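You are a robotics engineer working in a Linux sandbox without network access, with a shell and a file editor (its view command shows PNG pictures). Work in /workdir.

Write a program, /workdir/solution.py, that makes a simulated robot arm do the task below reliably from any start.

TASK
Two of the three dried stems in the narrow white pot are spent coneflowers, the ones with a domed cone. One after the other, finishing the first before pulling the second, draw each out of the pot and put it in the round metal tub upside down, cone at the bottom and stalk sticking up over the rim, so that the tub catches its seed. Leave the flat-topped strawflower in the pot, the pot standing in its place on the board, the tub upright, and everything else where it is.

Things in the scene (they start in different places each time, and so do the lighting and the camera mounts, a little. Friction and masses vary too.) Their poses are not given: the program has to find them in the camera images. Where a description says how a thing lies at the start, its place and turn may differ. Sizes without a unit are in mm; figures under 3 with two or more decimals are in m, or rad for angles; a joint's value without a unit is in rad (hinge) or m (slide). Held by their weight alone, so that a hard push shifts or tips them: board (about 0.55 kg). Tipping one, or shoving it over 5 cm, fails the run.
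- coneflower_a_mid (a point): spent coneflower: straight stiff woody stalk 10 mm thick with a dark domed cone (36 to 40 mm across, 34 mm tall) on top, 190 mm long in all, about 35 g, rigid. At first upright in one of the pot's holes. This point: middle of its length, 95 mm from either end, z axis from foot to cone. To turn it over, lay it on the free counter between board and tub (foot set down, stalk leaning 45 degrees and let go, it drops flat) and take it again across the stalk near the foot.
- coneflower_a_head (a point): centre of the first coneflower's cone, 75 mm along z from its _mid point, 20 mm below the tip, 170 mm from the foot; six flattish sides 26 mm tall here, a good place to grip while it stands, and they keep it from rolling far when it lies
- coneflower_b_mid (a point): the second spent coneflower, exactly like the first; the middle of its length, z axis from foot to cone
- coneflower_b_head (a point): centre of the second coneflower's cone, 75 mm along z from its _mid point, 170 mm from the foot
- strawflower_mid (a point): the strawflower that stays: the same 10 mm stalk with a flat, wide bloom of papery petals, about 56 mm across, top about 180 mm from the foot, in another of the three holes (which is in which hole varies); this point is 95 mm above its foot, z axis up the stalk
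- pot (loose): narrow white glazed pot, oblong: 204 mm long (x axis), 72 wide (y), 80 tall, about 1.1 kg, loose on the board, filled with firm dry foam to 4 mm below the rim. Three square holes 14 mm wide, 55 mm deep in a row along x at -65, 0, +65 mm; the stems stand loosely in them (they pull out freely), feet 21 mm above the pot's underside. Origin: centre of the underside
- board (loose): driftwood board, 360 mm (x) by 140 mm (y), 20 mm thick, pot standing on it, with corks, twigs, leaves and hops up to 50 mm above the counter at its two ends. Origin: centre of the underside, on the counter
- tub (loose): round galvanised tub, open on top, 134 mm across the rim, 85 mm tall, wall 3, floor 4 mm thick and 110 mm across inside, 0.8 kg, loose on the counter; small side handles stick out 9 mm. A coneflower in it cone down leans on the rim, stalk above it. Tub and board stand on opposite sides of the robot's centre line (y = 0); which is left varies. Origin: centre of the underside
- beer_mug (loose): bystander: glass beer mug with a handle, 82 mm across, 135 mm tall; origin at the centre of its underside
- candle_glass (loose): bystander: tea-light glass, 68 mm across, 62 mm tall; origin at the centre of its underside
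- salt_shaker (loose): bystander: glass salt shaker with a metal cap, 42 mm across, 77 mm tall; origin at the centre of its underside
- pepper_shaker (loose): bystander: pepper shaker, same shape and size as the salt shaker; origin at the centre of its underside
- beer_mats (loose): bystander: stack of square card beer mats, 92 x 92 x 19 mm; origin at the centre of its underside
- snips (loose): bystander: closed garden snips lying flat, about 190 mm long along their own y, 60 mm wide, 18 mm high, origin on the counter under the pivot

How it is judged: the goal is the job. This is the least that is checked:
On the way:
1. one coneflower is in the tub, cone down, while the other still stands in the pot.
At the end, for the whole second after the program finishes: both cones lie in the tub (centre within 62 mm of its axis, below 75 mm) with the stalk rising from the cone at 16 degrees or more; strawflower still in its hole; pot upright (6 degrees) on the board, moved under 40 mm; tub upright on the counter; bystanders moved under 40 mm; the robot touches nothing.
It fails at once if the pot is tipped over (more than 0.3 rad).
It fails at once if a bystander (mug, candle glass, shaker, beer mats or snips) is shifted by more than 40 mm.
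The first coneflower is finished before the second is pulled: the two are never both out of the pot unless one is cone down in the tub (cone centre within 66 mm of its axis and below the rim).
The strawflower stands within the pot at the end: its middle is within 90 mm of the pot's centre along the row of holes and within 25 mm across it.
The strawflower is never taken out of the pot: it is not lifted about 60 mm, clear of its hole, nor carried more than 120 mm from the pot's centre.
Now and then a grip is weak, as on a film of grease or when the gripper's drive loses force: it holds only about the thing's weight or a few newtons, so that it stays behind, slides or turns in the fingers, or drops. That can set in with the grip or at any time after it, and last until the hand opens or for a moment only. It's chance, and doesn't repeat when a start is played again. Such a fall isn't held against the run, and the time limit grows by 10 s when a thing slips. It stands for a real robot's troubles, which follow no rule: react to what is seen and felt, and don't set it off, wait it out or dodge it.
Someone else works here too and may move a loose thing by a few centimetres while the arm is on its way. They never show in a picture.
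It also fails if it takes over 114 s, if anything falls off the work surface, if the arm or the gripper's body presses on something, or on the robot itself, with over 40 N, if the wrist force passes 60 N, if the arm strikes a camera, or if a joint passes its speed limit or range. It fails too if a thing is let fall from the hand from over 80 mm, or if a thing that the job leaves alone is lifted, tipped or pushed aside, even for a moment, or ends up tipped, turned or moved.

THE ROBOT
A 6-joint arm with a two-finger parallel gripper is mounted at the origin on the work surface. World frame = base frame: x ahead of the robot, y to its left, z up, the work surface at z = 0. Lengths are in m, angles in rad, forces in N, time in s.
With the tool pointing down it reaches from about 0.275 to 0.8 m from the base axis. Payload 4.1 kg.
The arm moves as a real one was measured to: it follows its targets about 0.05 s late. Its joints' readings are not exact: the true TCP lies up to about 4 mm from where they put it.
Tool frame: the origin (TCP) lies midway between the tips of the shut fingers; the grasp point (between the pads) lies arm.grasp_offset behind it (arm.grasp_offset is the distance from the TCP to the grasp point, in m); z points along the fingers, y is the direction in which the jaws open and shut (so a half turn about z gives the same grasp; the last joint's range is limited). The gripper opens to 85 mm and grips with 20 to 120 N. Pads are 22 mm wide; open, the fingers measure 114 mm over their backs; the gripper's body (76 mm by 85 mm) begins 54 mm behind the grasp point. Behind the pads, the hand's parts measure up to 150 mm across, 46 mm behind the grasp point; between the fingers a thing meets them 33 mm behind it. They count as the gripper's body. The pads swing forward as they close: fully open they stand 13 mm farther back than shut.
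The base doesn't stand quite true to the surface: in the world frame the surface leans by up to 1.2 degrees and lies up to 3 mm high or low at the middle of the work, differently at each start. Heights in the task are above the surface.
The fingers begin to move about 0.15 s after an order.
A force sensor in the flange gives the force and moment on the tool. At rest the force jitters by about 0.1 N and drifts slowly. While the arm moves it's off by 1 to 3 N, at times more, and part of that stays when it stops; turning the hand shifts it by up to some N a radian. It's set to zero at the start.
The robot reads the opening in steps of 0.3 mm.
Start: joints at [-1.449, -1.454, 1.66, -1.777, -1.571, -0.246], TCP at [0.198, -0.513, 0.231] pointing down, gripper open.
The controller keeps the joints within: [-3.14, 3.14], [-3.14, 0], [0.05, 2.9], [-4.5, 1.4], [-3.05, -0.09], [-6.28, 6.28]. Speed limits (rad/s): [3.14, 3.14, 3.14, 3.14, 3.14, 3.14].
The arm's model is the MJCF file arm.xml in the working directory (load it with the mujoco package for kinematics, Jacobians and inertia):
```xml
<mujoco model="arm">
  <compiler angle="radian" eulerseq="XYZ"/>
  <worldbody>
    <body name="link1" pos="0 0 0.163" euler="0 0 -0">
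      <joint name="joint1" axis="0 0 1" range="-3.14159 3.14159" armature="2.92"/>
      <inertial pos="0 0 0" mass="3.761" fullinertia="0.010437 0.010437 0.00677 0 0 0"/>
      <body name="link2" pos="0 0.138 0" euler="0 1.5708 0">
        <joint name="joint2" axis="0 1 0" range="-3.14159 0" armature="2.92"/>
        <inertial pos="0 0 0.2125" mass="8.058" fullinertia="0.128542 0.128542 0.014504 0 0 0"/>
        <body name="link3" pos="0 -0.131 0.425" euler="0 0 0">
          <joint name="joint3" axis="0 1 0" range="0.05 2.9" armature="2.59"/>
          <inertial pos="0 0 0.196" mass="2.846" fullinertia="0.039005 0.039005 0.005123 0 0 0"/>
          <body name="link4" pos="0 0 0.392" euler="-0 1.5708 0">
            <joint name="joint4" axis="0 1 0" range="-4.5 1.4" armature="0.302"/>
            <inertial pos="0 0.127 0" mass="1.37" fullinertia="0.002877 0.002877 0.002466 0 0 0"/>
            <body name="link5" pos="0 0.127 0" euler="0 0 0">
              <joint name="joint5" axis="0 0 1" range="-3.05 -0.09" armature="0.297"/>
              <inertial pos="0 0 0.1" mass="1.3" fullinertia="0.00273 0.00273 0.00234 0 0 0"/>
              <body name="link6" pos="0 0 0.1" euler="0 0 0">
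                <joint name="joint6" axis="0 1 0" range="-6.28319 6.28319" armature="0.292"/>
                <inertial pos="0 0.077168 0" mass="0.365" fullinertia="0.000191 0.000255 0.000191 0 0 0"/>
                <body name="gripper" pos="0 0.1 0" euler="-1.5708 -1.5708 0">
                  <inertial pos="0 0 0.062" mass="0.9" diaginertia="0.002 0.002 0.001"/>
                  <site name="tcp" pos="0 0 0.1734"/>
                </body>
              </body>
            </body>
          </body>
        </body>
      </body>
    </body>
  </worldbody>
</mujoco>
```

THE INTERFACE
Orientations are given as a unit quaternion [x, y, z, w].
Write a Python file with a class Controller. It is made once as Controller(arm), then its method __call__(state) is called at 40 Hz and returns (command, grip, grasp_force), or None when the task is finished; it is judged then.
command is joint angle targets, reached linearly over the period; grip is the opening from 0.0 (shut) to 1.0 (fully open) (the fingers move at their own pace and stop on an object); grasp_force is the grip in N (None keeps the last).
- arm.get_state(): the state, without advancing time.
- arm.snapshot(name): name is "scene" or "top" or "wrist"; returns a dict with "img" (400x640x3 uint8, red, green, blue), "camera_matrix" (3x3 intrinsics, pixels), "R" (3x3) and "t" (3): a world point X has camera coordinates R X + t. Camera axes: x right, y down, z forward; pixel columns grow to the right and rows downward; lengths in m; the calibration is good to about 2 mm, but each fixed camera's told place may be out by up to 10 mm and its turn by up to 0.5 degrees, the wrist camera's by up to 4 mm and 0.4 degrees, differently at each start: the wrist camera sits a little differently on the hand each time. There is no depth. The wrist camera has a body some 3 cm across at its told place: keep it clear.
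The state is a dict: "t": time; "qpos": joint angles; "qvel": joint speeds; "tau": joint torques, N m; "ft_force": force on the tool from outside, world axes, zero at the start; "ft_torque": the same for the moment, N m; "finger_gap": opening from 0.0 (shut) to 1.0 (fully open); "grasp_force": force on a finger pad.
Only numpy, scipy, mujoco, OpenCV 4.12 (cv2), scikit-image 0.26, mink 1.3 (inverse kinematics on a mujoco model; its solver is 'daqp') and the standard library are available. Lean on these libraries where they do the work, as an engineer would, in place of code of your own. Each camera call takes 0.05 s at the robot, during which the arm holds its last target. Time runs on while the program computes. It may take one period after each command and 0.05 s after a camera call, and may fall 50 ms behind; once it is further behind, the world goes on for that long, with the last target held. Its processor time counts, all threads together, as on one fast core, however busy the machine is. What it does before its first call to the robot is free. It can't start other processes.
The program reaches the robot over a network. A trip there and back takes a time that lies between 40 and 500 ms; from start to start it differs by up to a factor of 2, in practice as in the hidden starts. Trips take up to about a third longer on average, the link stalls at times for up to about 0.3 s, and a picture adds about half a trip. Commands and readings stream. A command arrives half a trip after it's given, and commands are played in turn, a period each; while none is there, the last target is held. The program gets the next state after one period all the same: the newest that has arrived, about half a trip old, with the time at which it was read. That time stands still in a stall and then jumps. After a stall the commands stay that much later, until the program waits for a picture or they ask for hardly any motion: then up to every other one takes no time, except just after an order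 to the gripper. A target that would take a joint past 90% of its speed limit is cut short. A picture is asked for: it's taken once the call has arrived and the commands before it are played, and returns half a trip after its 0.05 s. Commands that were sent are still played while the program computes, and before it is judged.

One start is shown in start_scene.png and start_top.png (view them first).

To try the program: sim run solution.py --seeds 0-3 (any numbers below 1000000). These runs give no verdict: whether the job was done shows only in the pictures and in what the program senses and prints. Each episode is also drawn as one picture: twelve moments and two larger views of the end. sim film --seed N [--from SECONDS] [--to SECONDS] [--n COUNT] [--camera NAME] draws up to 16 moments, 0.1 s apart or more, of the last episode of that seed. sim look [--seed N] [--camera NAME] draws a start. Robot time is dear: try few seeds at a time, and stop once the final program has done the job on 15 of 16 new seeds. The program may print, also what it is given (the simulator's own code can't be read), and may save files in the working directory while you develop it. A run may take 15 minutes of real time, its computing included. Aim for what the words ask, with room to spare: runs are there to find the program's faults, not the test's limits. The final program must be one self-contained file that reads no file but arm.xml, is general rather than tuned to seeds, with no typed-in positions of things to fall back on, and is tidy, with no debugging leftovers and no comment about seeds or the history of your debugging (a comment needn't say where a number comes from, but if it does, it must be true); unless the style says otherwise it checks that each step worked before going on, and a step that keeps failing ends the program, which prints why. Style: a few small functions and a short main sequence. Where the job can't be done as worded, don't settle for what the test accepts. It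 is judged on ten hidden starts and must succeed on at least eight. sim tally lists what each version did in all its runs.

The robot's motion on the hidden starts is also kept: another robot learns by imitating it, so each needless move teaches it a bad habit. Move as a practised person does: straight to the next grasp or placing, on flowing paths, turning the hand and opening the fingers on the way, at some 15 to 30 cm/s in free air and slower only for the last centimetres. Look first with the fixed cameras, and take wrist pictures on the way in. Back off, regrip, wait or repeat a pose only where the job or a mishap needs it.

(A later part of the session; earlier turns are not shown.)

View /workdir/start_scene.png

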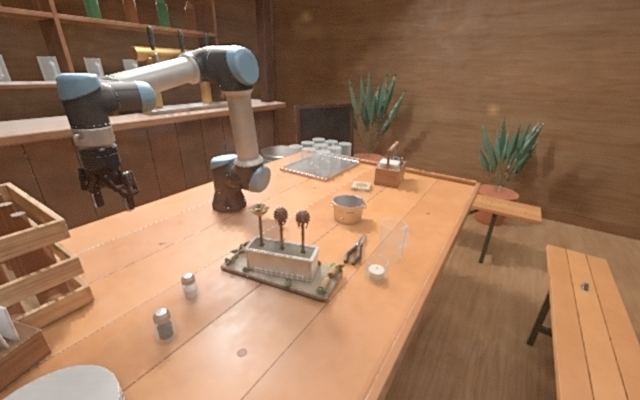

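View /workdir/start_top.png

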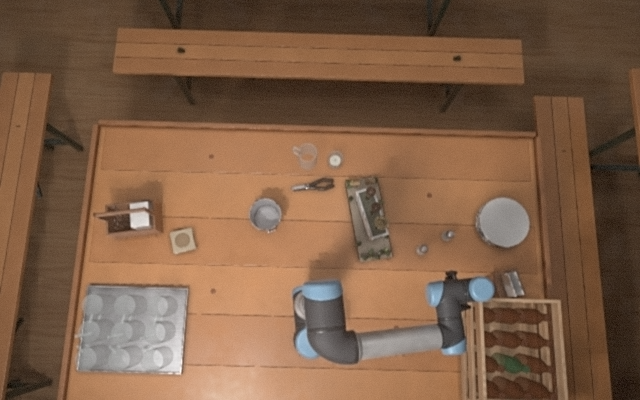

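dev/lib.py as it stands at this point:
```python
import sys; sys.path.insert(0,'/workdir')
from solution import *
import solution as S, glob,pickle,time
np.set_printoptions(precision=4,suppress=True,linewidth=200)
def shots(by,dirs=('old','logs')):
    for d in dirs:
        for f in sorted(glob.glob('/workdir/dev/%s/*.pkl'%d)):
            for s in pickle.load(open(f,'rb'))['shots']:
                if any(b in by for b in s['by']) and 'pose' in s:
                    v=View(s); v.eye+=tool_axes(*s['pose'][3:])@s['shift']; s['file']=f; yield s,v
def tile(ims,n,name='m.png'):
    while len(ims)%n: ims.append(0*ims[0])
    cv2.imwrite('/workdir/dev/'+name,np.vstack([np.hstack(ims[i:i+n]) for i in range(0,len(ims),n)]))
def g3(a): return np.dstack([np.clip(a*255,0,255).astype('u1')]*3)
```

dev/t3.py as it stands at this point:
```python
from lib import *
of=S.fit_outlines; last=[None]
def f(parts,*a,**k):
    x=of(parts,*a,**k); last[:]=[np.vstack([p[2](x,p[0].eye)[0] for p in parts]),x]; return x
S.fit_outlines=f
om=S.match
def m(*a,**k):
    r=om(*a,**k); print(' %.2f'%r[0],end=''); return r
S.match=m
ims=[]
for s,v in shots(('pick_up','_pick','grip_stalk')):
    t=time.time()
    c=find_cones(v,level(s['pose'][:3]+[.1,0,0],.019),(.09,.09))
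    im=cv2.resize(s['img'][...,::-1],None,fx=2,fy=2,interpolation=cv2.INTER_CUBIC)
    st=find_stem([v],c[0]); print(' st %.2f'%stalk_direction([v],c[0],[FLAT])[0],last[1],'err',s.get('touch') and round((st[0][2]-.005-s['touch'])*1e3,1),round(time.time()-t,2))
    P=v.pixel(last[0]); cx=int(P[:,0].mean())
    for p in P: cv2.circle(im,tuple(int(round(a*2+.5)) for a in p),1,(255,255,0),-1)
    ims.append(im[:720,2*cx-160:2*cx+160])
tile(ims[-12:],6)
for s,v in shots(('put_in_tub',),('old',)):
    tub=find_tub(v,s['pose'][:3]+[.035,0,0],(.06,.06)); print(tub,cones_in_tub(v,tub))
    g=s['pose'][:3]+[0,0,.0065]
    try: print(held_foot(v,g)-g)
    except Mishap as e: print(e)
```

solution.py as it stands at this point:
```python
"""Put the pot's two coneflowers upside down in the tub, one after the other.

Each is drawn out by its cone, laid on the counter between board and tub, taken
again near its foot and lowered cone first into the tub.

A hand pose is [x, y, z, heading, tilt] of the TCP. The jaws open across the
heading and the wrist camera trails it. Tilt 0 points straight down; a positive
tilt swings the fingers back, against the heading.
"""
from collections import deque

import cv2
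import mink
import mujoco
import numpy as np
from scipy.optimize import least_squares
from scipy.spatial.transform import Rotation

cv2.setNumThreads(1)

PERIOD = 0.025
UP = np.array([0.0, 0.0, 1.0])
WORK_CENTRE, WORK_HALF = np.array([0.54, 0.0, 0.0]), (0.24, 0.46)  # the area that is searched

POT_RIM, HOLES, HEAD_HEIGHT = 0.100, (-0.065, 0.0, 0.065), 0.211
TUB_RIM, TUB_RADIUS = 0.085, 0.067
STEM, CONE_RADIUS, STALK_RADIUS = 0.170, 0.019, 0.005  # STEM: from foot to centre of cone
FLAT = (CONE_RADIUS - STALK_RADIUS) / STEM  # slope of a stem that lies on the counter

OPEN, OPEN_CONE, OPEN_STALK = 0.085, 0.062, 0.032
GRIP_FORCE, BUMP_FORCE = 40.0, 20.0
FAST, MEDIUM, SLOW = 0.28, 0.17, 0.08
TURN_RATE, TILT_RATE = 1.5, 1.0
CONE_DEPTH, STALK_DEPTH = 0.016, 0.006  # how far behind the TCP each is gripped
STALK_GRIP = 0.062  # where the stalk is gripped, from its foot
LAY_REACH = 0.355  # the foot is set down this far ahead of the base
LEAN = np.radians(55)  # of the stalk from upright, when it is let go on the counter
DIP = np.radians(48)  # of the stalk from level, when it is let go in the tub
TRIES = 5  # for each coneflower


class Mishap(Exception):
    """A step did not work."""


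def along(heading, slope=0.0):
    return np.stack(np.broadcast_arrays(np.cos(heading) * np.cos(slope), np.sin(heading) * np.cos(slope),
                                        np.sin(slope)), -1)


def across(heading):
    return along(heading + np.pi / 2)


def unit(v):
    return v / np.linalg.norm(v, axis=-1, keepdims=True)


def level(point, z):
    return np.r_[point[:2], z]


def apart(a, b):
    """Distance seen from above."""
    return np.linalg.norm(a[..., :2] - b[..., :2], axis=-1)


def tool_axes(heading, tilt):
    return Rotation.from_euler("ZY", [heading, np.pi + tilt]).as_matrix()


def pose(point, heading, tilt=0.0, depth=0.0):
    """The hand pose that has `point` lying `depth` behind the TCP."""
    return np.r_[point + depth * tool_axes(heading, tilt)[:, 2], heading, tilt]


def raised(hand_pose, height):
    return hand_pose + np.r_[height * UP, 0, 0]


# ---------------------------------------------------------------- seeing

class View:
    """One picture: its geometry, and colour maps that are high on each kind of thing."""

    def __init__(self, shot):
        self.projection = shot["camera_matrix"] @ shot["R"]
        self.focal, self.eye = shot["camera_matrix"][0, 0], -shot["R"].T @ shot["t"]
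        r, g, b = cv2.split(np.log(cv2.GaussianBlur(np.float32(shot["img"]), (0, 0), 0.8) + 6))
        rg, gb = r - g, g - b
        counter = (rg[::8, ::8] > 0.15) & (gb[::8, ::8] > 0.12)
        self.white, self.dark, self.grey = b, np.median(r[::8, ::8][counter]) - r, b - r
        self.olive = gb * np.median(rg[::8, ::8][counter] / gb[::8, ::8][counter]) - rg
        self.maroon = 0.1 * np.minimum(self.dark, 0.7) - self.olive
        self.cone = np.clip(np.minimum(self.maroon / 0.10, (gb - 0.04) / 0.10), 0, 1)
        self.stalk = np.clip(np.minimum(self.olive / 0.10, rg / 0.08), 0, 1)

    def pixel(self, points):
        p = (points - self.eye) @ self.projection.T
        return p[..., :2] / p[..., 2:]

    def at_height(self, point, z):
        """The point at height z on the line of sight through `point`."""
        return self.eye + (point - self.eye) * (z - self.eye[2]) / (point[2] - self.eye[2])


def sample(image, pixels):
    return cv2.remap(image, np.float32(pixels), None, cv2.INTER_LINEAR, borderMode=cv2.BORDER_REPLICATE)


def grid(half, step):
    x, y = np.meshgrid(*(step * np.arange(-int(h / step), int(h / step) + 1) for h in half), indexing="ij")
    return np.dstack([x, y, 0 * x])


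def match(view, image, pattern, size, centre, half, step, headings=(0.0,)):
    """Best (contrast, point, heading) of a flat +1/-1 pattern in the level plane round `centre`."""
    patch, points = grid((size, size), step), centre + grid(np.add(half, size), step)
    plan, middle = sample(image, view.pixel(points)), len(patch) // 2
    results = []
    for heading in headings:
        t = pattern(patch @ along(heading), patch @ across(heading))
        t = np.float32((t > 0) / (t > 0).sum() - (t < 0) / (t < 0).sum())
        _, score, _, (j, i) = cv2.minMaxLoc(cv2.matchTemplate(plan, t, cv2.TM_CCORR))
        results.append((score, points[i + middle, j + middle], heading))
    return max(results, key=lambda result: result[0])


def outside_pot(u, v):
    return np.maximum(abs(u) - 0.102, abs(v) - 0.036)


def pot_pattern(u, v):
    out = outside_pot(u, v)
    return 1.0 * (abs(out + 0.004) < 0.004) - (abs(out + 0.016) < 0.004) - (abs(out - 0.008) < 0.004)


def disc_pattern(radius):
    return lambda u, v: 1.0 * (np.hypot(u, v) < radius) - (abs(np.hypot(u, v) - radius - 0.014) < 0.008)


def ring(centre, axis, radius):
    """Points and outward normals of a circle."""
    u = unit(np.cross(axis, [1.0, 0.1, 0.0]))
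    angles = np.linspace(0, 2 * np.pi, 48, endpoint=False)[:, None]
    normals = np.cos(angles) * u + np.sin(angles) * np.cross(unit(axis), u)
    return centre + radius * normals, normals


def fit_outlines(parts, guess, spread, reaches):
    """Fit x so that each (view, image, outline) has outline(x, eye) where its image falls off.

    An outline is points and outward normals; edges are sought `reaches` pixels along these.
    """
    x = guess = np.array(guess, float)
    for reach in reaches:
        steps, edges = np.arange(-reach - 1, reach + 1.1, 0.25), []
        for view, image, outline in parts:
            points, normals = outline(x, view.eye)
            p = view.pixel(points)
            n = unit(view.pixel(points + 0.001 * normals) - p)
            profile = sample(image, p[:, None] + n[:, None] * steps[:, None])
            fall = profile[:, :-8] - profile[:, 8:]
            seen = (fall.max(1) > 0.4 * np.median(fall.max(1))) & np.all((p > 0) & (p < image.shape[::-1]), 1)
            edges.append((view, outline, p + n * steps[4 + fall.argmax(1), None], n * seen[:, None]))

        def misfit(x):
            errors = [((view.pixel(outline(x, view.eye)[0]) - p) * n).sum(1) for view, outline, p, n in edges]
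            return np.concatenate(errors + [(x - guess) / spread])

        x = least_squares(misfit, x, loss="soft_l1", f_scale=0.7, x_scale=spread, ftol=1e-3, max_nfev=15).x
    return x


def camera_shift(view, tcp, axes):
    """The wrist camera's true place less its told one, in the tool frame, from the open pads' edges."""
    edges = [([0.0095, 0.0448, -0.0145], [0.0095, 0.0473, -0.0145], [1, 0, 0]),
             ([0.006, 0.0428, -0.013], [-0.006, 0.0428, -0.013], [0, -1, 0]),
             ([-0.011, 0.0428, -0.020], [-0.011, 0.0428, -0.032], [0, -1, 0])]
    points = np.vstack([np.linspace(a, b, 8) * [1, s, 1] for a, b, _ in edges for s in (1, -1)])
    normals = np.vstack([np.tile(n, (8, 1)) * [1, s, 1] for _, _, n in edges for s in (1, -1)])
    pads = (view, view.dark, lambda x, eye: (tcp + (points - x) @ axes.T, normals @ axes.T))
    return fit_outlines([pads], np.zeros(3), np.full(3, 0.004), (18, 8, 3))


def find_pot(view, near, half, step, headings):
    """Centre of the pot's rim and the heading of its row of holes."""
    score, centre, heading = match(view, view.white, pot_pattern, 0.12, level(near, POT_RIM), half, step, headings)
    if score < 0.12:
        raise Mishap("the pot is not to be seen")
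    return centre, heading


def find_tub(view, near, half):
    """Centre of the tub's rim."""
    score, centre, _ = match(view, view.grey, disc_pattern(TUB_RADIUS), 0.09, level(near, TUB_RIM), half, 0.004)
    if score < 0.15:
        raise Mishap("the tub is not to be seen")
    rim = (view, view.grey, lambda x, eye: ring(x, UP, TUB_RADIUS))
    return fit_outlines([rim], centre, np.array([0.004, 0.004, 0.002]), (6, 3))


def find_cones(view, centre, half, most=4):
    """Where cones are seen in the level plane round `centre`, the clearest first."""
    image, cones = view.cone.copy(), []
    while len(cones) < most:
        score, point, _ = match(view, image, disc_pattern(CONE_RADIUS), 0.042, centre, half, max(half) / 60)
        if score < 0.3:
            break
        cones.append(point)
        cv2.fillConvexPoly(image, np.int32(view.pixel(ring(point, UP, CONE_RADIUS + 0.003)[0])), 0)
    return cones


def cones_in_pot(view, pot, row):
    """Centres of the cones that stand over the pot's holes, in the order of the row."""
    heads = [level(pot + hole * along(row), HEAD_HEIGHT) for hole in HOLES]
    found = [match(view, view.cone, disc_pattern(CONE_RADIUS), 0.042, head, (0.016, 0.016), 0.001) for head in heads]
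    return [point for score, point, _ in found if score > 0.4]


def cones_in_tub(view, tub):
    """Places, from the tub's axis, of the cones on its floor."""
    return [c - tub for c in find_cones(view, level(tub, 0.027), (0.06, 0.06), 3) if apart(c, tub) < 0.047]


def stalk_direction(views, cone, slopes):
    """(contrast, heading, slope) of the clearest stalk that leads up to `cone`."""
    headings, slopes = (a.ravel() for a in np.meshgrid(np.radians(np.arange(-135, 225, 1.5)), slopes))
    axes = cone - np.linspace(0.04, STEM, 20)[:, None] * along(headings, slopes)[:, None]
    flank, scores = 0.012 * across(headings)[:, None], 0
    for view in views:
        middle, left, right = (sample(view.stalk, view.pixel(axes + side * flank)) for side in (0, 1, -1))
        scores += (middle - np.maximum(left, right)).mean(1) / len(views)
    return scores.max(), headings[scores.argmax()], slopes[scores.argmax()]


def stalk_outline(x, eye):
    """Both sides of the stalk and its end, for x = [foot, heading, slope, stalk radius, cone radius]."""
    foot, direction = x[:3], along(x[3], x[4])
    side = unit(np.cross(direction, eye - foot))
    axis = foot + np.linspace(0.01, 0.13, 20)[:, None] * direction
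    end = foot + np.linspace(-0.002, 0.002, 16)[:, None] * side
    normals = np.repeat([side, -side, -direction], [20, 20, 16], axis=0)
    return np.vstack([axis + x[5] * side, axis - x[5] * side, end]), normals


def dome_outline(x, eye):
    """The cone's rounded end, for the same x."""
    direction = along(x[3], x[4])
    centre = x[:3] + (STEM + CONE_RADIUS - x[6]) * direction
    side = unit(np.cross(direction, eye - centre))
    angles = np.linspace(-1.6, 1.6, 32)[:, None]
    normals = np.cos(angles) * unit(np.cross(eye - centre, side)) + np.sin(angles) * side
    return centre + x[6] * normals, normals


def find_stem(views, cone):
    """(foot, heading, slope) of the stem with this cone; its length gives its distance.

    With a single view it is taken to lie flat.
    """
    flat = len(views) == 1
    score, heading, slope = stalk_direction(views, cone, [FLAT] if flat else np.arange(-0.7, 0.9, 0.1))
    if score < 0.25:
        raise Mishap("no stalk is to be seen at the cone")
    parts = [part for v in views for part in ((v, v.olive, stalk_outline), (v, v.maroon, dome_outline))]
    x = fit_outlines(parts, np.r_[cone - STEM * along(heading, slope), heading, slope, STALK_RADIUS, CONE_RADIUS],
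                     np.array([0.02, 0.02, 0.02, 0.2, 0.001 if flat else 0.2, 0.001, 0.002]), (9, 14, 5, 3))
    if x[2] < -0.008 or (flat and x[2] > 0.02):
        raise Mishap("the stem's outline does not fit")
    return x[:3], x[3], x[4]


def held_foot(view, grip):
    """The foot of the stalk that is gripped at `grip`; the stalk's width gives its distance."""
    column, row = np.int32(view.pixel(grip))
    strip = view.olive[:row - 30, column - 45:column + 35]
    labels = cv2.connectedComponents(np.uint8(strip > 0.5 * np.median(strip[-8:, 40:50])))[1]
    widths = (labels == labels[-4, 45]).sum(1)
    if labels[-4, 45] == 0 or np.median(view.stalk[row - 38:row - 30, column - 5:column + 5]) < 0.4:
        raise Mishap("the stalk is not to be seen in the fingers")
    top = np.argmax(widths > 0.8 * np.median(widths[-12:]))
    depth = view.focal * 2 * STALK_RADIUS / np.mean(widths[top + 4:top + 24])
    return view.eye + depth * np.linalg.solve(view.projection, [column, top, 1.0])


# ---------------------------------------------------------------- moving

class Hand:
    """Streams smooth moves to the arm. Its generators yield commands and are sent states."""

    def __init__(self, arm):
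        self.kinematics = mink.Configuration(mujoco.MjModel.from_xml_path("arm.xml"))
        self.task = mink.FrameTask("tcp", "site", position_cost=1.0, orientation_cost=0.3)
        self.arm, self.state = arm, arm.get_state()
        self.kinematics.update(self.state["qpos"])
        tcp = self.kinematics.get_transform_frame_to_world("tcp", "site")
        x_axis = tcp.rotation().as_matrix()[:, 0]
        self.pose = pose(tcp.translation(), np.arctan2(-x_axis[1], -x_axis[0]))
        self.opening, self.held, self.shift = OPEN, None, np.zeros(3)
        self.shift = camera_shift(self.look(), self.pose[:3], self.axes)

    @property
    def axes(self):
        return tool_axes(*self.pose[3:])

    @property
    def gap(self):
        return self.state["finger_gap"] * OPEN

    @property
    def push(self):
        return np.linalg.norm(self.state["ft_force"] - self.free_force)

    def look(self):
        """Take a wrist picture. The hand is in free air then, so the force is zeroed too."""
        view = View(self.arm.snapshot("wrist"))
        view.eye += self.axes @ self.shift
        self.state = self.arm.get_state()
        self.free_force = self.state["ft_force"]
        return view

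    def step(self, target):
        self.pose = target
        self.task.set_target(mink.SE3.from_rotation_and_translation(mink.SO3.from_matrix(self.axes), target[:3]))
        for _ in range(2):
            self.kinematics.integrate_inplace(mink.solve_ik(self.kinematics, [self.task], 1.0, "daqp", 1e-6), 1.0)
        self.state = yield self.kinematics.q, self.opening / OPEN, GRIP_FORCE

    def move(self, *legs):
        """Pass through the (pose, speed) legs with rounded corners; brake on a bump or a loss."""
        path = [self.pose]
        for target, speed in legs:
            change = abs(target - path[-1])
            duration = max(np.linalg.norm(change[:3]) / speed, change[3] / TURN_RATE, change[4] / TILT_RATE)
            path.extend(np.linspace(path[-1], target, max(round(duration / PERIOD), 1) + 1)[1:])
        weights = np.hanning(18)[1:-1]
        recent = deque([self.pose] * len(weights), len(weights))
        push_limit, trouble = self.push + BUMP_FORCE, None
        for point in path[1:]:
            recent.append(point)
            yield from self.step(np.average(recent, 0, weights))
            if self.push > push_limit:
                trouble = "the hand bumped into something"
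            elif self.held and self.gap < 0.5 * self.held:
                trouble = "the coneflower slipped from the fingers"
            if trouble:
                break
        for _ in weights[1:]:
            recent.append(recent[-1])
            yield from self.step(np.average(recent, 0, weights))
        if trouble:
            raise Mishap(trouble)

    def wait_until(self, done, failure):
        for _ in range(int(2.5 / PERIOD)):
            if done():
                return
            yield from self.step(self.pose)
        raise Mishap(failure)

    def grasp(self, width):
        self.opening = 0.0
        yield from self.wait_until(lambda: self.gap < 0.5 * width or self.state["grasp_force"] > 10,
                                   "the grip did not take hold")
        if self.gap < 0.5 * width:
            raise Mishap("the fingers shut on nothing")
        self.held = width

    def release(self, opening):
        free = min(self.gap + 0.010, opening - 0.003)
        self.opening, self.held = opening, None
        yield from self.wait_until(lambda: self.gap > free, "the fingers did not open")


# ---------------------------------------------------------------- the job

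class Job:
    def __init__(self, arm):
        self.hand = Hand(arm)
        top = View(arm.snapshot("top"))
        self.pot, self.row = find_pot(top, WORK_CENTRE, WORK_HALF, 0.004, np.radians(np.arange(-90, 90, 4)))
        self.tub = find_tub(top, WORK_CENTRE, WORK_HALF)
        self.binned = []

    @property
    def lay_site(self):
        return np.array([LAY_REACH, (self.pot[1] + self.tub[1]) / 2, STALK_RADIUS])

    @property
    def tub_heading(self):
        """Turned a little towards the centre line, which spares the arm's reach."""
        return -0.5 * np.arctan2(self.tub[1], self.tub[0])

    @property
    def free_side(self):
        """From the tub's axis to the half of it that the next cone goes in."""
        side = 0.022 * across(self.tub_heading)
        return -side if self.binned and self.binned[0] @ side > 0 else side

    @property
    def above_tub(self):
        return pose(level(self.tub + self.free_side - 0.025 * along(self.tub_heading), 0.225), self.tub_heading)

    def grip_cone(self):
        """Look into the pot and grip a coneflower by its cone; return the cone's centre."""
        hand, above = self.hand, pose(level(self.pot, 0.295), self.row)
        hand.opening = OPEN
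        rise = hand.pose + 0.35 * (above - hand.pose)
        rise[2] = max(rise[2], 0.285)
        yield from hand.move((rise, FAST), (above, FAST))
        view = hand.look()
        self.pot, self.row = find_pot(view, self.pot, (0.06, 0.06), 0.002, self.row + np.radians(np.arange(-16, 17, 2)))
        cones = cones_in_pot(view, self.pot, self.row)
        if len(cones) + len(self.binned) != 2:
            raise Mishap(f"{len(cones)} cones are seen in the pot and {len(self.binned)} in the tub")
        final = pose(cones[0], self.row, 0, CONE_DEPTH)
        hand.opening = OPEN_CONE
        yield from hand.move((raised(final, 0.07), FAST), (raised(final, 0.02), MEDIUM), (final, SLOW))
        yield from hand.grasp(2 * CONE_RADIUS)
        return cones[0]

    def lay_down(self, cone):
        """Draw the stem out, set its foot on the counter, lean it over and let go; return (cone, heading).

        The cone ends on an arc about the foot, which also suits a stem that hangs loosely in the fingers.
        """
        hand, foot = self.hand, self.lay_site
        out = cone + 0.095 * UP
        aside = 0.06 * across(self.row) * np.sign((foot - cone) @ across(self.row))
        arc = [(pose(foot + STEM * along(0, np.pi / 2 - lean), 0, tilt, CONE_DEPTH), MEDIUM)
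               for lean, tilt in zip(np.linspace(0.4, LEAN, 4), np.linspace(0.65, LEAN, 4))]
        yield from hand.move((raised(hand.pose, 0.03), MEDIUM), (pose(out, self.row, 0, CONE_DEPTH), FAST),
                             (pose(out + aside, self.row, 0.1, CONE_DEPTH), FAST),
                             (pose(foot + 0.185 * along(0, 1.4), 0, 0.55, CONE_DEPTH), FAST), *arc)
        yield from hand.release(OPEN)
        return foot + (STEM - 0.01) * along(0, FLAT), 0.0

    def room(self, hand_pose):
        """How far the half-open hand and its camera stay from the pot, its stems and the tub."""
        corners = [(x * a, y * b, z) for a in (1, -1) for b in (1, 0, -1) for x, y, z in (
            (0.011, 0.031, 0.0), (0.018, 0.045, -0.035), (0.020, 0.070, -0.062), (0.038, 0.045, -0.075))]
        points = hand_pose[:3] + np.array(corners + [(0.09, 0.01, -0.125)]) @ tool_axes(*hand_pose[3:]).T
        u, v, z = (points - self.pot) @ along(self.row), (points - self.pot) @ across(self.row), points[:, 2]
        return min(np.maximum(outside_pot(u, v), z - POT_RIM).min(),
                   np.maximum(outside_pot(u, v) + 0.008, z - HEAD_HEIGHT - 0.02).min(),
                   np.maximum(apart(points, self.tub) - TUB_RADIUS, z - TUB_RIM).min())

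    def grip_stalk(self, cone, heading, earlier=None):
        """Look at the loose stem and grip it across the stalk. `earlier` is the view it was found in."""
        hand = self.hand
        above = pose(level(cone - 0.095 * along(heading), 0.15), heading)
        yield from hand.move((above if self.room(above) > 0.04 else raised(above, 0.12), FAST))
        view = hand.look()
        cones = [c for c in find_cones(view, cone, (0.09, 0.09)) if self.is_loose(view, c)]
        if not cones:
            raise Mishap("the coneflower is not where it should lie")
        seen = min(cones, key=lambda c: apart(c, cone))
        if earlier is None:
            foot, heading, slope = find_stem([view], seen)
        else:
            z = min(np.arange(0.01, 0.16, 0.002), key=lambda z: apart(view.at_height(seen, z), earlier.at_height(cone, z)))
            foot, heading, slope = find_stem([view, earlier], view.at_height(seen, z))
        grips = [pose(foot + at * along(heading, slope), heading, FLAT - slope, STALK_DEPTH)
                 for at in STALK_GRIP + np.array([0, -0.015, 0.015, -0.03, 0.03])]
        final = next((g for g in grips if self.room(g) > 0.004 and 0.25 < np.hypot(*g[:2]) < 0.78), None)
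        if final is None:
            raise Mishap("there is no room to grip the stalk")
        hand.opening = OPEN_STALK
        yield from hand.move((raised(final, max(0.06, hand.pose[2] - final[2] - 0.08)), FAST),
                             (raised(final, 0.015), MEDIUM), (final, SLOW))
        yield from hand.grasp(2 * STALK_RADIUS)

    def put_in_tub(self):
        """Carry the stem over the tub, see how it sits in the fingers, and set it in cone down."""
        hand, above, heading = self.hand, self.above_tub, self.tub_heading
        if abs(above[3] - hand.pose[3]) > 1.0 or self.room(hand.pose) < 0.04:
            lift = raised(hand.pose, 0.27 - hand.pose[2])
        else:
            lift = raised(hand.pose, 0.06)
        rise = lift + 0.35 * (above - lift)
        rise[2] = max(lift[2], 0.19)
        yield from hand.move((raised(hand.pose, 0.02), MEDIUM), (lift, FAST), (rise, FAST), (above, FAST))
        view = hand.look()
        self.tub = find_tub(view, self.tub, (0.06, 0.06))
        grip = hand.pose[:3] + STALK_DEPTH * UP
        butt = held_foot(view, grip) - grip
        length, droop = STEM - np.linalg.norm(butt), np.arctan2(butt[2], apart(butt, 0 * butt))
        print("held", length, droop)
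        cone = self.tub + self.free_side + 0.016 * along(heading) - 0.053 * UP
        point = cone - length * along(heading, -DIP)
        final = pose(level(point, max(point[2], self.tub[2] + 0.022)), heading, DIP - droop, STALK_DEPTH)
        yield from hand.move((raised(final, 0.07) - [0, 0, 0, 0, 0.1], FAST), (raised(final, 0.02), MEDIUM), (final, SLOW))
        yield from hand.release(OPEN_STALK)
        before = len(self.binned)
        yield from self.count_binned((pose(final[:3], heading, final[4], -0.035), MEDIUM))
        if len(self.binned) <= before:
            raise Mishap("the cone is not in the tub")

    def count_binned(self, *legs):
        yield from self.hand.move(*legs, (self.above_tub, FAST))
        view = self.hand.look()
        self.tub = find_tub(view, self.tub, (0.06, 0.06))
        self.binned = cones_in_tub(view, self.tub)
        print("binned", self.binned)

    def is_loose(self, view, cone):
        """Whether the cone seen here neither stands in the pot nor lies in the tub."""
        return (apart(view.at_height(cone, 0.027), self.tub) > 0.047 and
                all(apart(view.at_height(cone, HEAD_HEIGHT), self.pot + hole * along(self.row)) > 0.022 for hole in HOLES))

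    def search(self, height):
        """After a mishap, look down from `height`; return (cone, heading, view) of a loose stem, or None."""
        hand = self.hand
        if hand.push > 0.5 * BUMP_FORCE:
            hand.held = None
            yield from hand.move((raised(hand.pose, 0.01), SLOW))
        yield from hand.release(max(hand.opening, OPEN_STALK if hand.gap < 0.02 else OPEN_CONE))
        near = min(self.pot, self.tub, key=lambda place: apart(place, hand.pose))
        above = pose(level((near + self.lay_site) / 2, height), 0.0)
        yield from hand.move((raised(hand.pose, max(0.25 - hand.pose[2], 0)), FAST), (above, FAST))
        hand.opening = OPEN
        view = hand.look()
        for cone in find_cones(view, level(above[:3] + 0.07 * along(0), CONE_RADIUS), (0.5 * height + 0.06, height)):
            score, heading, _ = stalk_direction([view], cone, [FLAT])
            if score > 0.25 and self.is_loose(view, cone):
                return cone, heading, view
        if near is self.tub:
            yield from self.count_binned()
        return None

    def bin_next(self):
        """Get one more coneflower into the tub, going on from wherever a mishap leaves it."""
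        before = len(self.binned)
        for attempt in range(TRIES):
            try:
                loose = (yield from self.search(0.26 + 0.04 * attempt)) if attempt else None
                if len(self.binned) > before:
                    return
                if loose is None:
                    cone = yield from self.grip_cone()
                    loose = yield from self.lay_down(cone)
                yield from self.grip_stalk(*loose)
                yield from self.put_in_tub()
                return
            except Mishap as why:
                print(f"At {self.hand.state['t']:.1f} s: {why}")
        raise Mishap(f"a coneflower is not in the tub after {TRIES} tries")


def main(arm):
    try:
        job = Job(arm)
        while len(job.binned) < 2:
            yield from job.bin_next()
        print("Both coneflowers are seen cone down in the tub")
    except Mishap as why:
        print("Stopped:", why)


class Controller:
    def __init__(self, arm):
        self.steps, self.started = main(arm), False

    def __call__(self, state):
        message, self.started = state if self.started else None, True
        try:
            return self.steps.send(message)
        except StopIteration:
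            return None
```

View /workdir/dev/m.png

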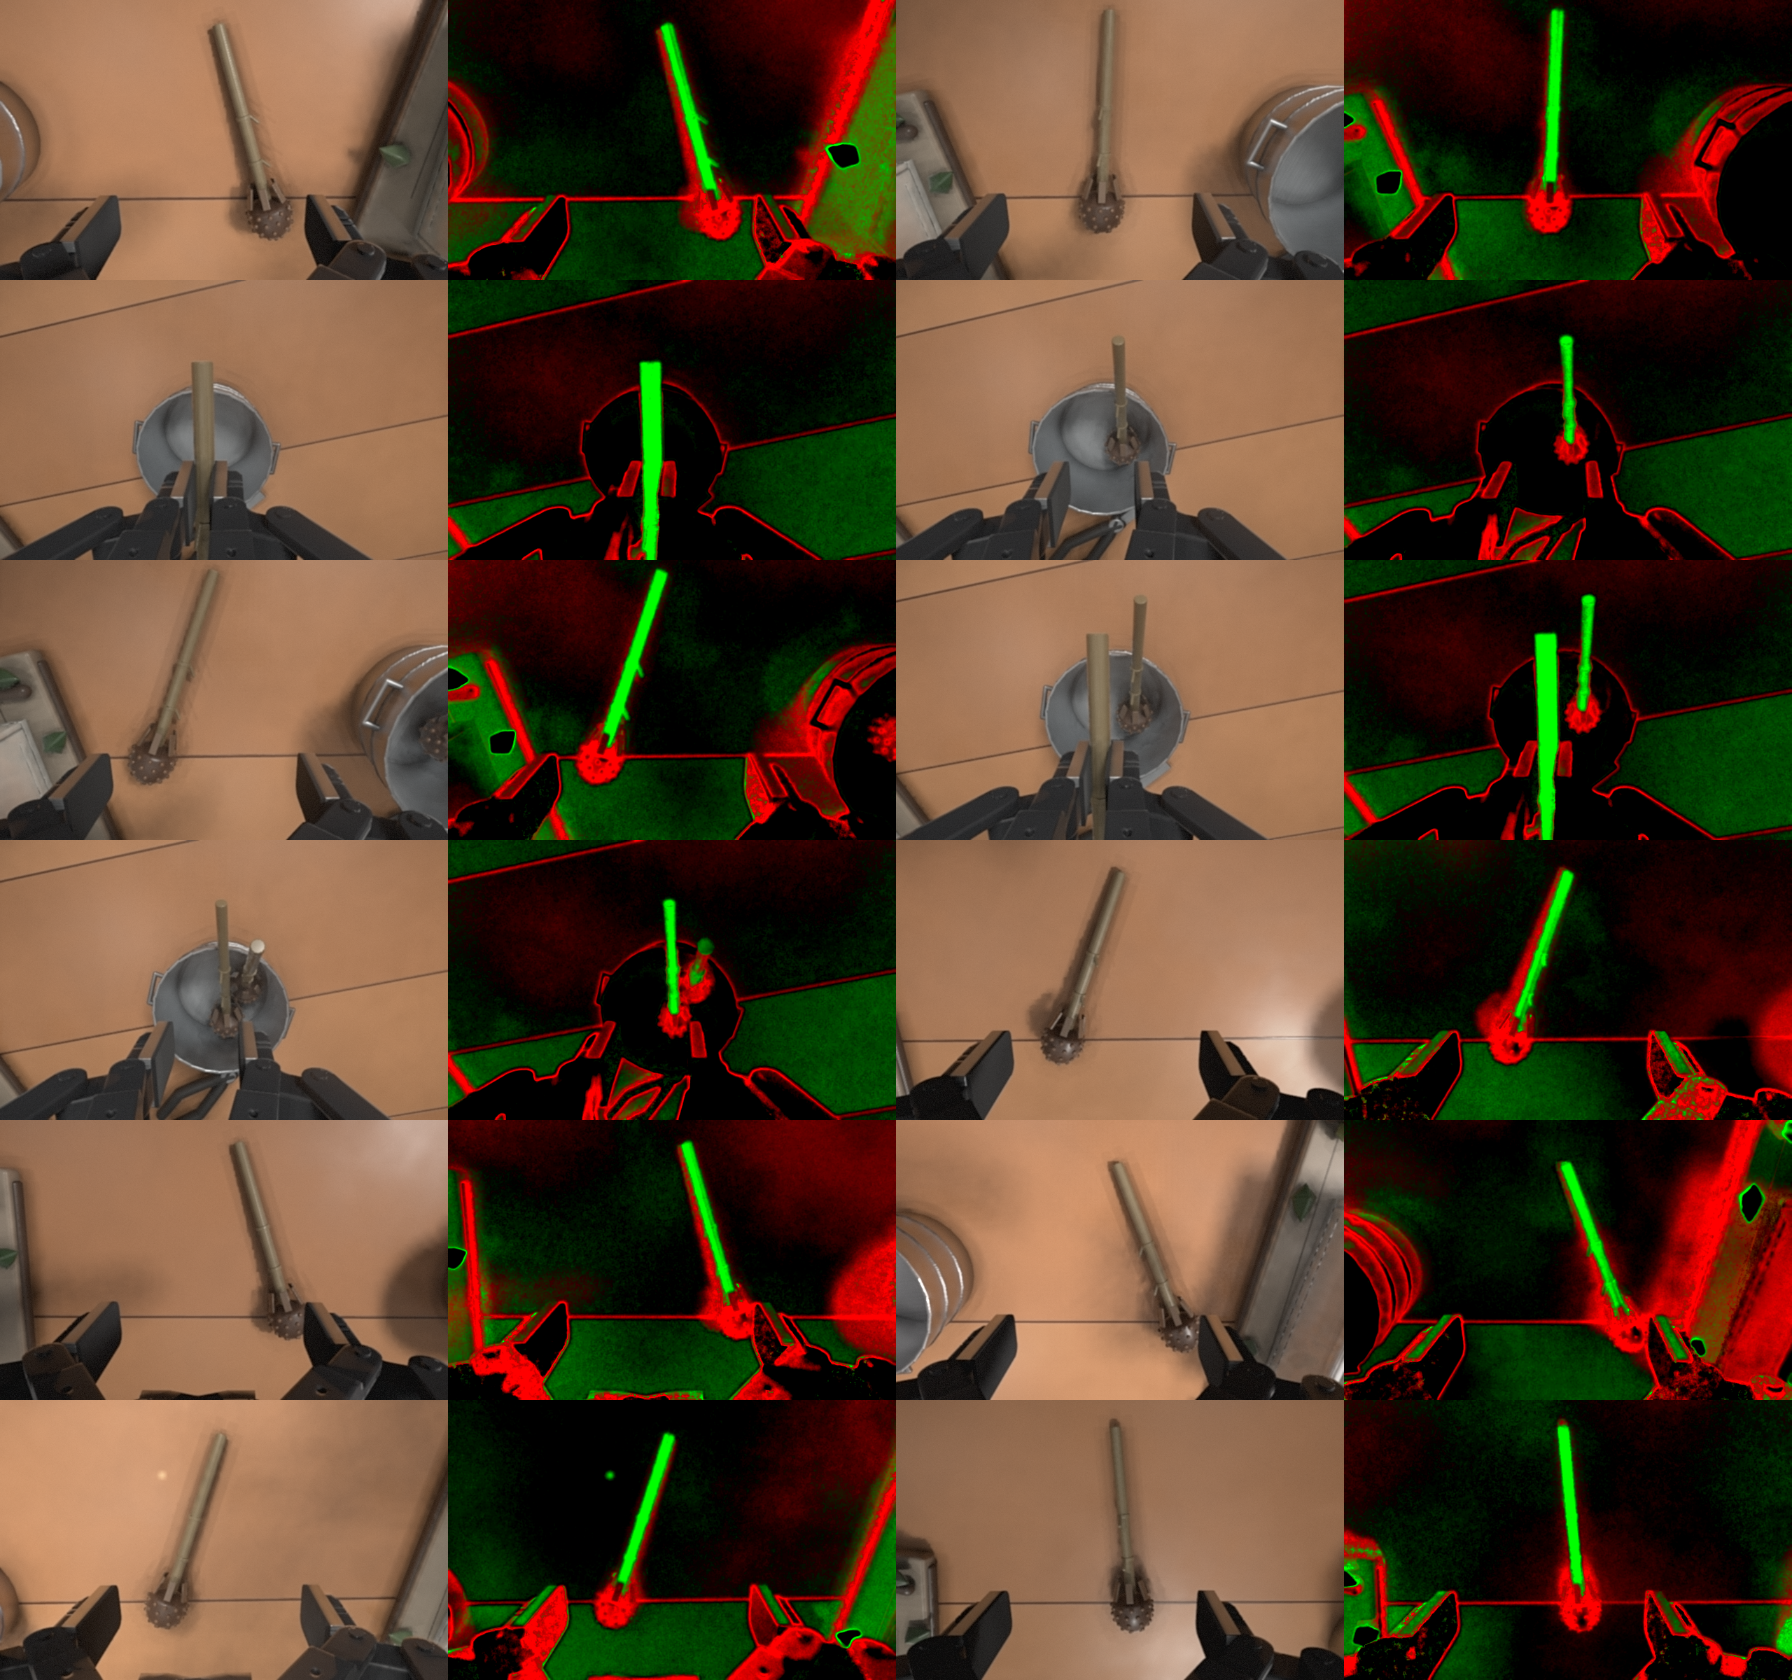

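```bash
cd /workdir; python - <<'E'
s=open('solution.py').read()
def rep(a,b):
    global s
    assert s.count(a)==1,a
    s=s.replace(a,b)
rep("self.maroon = 0.1 * np.minimum(self.dark, 0.7) - self.olive","self.maroon = 0.08 * np.minimum(self.dark, 0.8) - self.olive")
rep("np.clip(np.minimum(self.maroon / 0.10, (gb - 0.04) / 0.10), 0, 1)","np.clip(np.min([self.maroon / 0.08, (0.02 - self.olive) / 0.06, gb / 0.10 - 0.4], 0), 0, 1)")
rep("LEAN = np.radians(55)  # of the stalk from upright, when it is let go on the counter\n",
"CONE_TILT = np.radians(-28)  # of the hand, when it grips the upright cone\nLEAN = np.radians(76)  # of the stalk from upright, when it is let go on the counter\n")
rep("final = pose(cones[0], self.row, 0, CONE_DEPTH)","final = pose(cones[0], self.row, CONE_TILT, CONE_DEPTH)")
a=s.index("        hand, foot = self.hand, self.lay_site"); b=s.index("    def room(")
s=s[:a]+'''        def holding(centre, heading, lean):
            return pose(centre, heading, lean + CONE_TILT, CONE_DEPTH)

        hand, foot, out = self.hand, self.lay_site, cone + 0.095 * UP
        aside = 0.06 * across(self.row) * np.sign((foot - cone) @ across(self.row))
        arc = [(holding(foot + STEM * along(0, np.pi / 2 - lean), 0, lean + extra), speed)
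               for lean, extra, speed in zip(np.linspace(0.45, LEAN, 5), (0.2, 0.1, 0.04, 0, 0), [FAST] * 3 + [MEDIUM] * 2)]
        yield from hand.move((raised(hand.pose, 0.03), MEDIUM), (holding(out, self.row, 0), FAST),
                             (holding(out + aside, self.row, 0.1), FAST),
                             (holding(foot + 0.185 * along(0, 1.4), 0, 0.55), FAST), *arc)
        yield from hand.release(OPEN_CONE)
        return foot + STEM * along(0, FLAT), 0.0

'''+s[b:]
rep('''        above = pose(level(cone - 0.095 * along(heading), 0.15), heading)
''','''        above = pose(level(cone - 0.095 * along(heading), 0.145), heading)
        hand.opening = OPEN
''')
rep('''        cones = [c for c in find_cones(view, cone, (0.09, 0.09)) if self.is_loose(view, c)]
        if not cones:
            raise Mishap("the coneflower is not where it should lie")
        seen = min(cones, key=lambda c: apart(c, cone))
''','''        loose = self.find_loose(view, cone, (0.09, 0.09))
        if loose is None:
            raise Mishap("the coneflower is not where it should lie")
        seen = loose[0]
''')
a=s.index("    def is_loose("); b=s.index("    def search(")
s=s[:a]+'''    def find_loose(self, view, centre, half):
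        """(cone, heading) of a stem in view that neither stands in the pot nor lies in the tub, or None."""
        holes = self.pot + np.outer(HOLES, along(self.row))
        best, loose = 0.25, None
        for cone in find_cones(view, level(centre, CONE_RADIUS), half, 6):
            if apart(cone, self.tub) > IN_TUB and apart(view.at_height(cone, HEAD_HEIGHT), holes).min() > 0.022:
                score, heading, _ = stalk_direction([view], cone, [FLAT])
                if score > best:
                    best, loose = score, (cone, heading)
        return loose

'''+s[b:]
rep('''        for cone in find_cones(view, level(above[:3] + 0.07 * along(0), CONE_RADIUS), (0.5 * height + 0.06, height)):
            score, heading, _ = stalk_direction([view], cone, [FLAT])
            if score > 0.25 and self.is_loose(view, cone):
                return cone, heading, view
''','''        loose = self.find_loose(view, above[:3] + 0.07 * along(0), (0.5 * height + 0.06, height))
        if loose:
            return *loose, view
''')
rep("apart(c, tub) < 0.047","apart(c, tub) < IN_TUB")
rep("TUB_RIM, TUB_RADIUS = 0.085, 0.067","TUB_RIM, TUB_RADIUS, IN_TUB = 0.085, 0.067, 0.047  # IN_TUB: furthest that a cone on its floor is seen from its axis")
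rep("def find_cones(view, centre, half, most=4):","def find_cones(view, centre, half, most):")
rep("if x[2] < -0.008 or (flat and x[2] > 0.02):","if x[2] < -0.008 or (flat and x[2] > 0.02) or abs(x[6] - CONE_RADIUS) > 0.003:")
open('solution.py','w').write(s)
E
cd dev; python - <<'E'
s=open('t3.py').read()
s=s.replace("(.09,.09))","(.09,.09),6); c.sort(key=lambda c:-stalk_direction([v],c,[FLAT])[0])")
open('t3.py','w').write(s)
E
python t3.py
```

View /workdir/dev/m.png

```text
 0.70 0.25 st 0.95 [ 0.34   -0.0018  0.0094  0.2698  0.0824  0.0046  0.0179] err None 0.1
 0.81 0.31 0.26 st 0.95 [ 0.3302  0.0022  0.0064 -0.0552  0.0824  0.0048  0.0189] err None 0.07
 0.82 0.31 0.27 st 0.96 [ 0.3306 -0.0051  0.007  -0.3466  0.0824  0.005   0.0199] err None 0.07
 0.67 0.35 0.18 st 0.92 [ 0.3299 -0.0462  0.0022 -0.3523  0.0824  0.0047  0.0196] err 1.0 0.06
 0.66 0.48 0.42 0.28 st 0.96 [0.3253 0.0554 0.0062 0.3066 0.0824 0.0047 0.0183] err 0.3 0.08
 0.52 0.49 0.37 0.23 st 0.89 [ 0.3354 -0.0239  0.0069  0.3707  0.0824  0.0046  0.019 ] err 2.3 0.08
 0.77 0.53 0.55 0.55 0.45 0.27 st 0.98 [ 0.3328  0.0841  0.0108 -0.3323  0.0823  0.0048  0.0178] err 0.6 0.08
 0.53 0.27 st 0.96 [0.3238 0.0534 0.0086 0.0966 0.0824 0.0048 0.0192] err None 0.06
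 0.34 0.31 0.26[0.4514 0.1766 0.085 ] []
[-0.0543  0.0107 -0.021 ]
 0.38 0.55 0.29[0.4509 0.1774 0.0868] [array([ 0.019 ,  0.017 , -0.0598])]
the stalk is not to be seen in the fingers
 0.32 0.60 0.28[0.451  0.1764 0.0851] [array([ 0.018 ,  0.018 , -0.0581])]
[-0.0585  0.0105 -0.0203]
 0.36 0.47 0.48 0.28[0.4638 0.1764 0.085 ] [array([ 0.035, -0.002, -0.058]), array([-0.001,  0.027, -0.058])]
the stalk is not to be seen in the fingers
```

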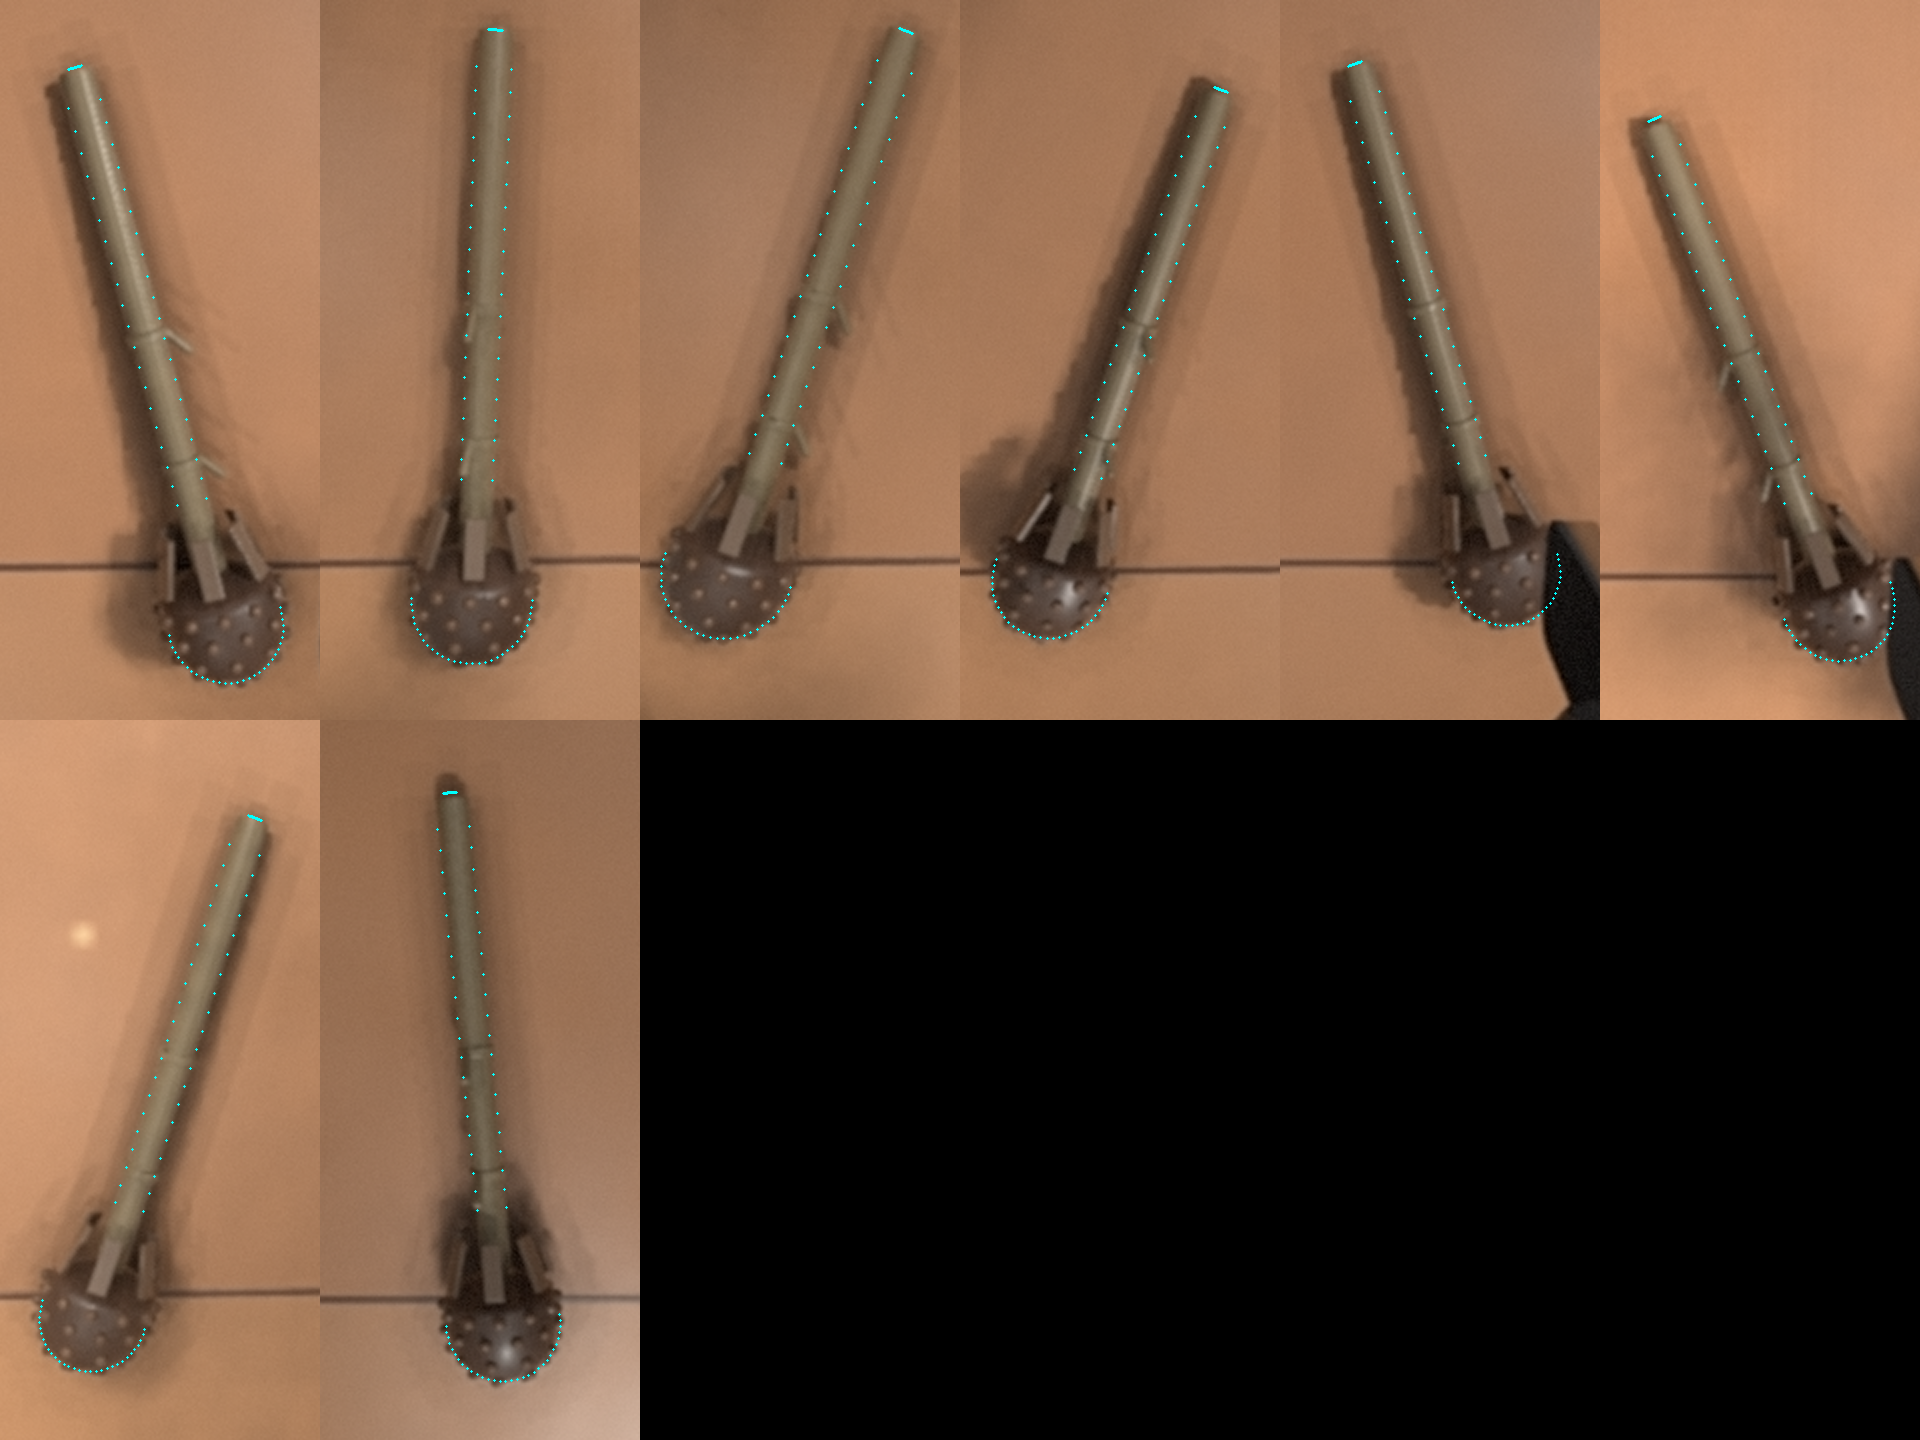

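```bash
cd /workdir/dev; cat > t5.py <<'E'
from lib import *
for s,v in list(shots(('put_in_tub',),('old',)))[::2]:
    g=s['pose'][:3]+[0,0,.0065]; c,r=np.int32(v.pixel(g)); print(c,r,(g-v.eye)@v.projection[2])
    for row in (125,140,200,240): print((v.olive[row,c-30:c+22]*100).round().astype(int)); print(s['img'][row,c-30:c+22,0])
E
python t5.py
```

```text
292 291 0.14938621225614263
[-1 -1 -1 -1 -1 -1 -1 -1 -1  0  0  2  5  7  9 10 11 12 12 12 11 11 11 11 11 10 10 10 10 10 10 10 10 11 11 12 12 12 11 10  9  7  5  3  1  1  0  0  0  0  0  0]
[165 165 164 163 162 161 163 163 161 162 153 133 114 106 102 105 108 109 111 113 120 119 124 124 127 128 126 129 135 133 136 131 132 132 132 131 131 128 126 123 123 125 139 147 151 151 153 155 152
 156 156 155]
[-1 -1  0 -1 -1 -1 -1 -1 -1 -1  0  1  4  6  9 10 11 12 12 12 12 12 12 11 11 11 10 10 10 11 11 11 11 11 11 11 12 12 12 11  9  7  4  2  1  0  0 -1 -1 -1 -1 -1]
[163 160 163 159 160 162 160 160 159 158 156 145 121 108 106 104 105 114 112 109 115 119 122 123 125 129 126 129 130 129 133 131 131 134 128 130 128 123 125 122 125 123 133 143 142 144 145 143 141
 144 144 143]
[ 1  1  1  1  1  1  0  0  1  1  1  0  1  1  2  4  7 10 12 13 13 13 12 11 11 10 10 10 10 11 12 12 13 13 13 12 12 12 12 12 10  8  6  4  2  2  1  1  0  0  0  0]
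[ 95  95  93  97  99  98  99 101 102  98 104 104 106 107 100  95  98  97 100 102 103 108 116 118 124 126 128 131 128 125 122 123 125 124 123 128 127 126 125 122 115 115 117 112 109 101  96  93  94
  93  90  90]
[ 1  1  1  1  1  1  1  1  1  1  1  1  1  0  1  2  5  8 10 11 12 13 13 13 13 12 12 12 12 12 12 13 13 14 14 14 14 13 13 13 13 11  9  6  3  2  1  1  1  1  1  1]
[117 116 118 116 121 122 122 121 122 122 126 128 126 128 118 103  94  94  99 106 107 105 108 112 116 119 125 125 127 129 126 124 125 125 122 122 123 128 122 118 114 113 108 114 125 134 131 129 127
 128 126 127]
292 291 0.14938290340598348
[-1 -1 -1  0 -1  0  0  0  0  1  2  4  7  9 10 11 11 12 12 12 12 12 11 11 11 11 11 11 11 11 12 12 12 12 12 13 13 13 12 11  9  6  3  1  0 -1 -1 -1 -1 -1 -1 -2]
[167 169 167 169 166 165 166 166 166 154 134 116 109 107 109 111 114 121 122 125 130 131 134 134 135 136 137 137 142 143 139 140 141 138 134 132 129 130 127 127 128 138 149 155 157 158 158 155 151
 151 154 155]
[-2 -2 -2 -2 -3 -3 -3 -3 -3 -2  0  2  6  9 11 11 12 12 12 12 12 12 12 12 11 12 12 12 12 12 12 11 11 12 12 12 13 13 12 11  8  6  4  2  0 -1 -1  0 -1 -1 -1  0]
[158 160 156 149 142 128 120 114 117 121 123 113 107 103 106 113 118 120 123 122 125 127 132 136 135 134 138 139 138 137 139 139 139 137 136 128 130 121 122 121 124 120 111  99  95  92  95  92  87
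  89  83  81]
[ 1  1  1  1  1  1  1  1  1  0  0  0  1  4  7 10 12 12 13 13 13 12 12 12 12 12 12 12 12 12 12 13 13 13 14 14 14 13 13 13 11  9  6  3  1  0  0  1  1  1  1  0]
[106 107 102 108 109 115 114 115 121 122 130 128 116 101  92  95 102 109 112 118 117 124 129 135 134 135 136 136 135 135 139 137 136 135 132 131 129 127 123 118 116 116 115 119 116 112 108 102 104
 106  98 100]
[ 1  1  1  1  1  1  1  1  1  1  1  0  0  0  1  4  8 10 12 13 13 14 13 13 13 12 12 13 13 13 13 14 14 14 14 14 14 15 15 14 13 10  7  4  2  1  1  0  1  1  2  2]
[102 100  97  97  96  94  89  89  91  97 102 105 110 113 106  97  95 100 105 109 112 116 118 122 127 130 130 129 131 131 133 134 133 132 130 130 125 126 123 120 117 117 115 125 124 117 113 109 102
  98  91  87]
```

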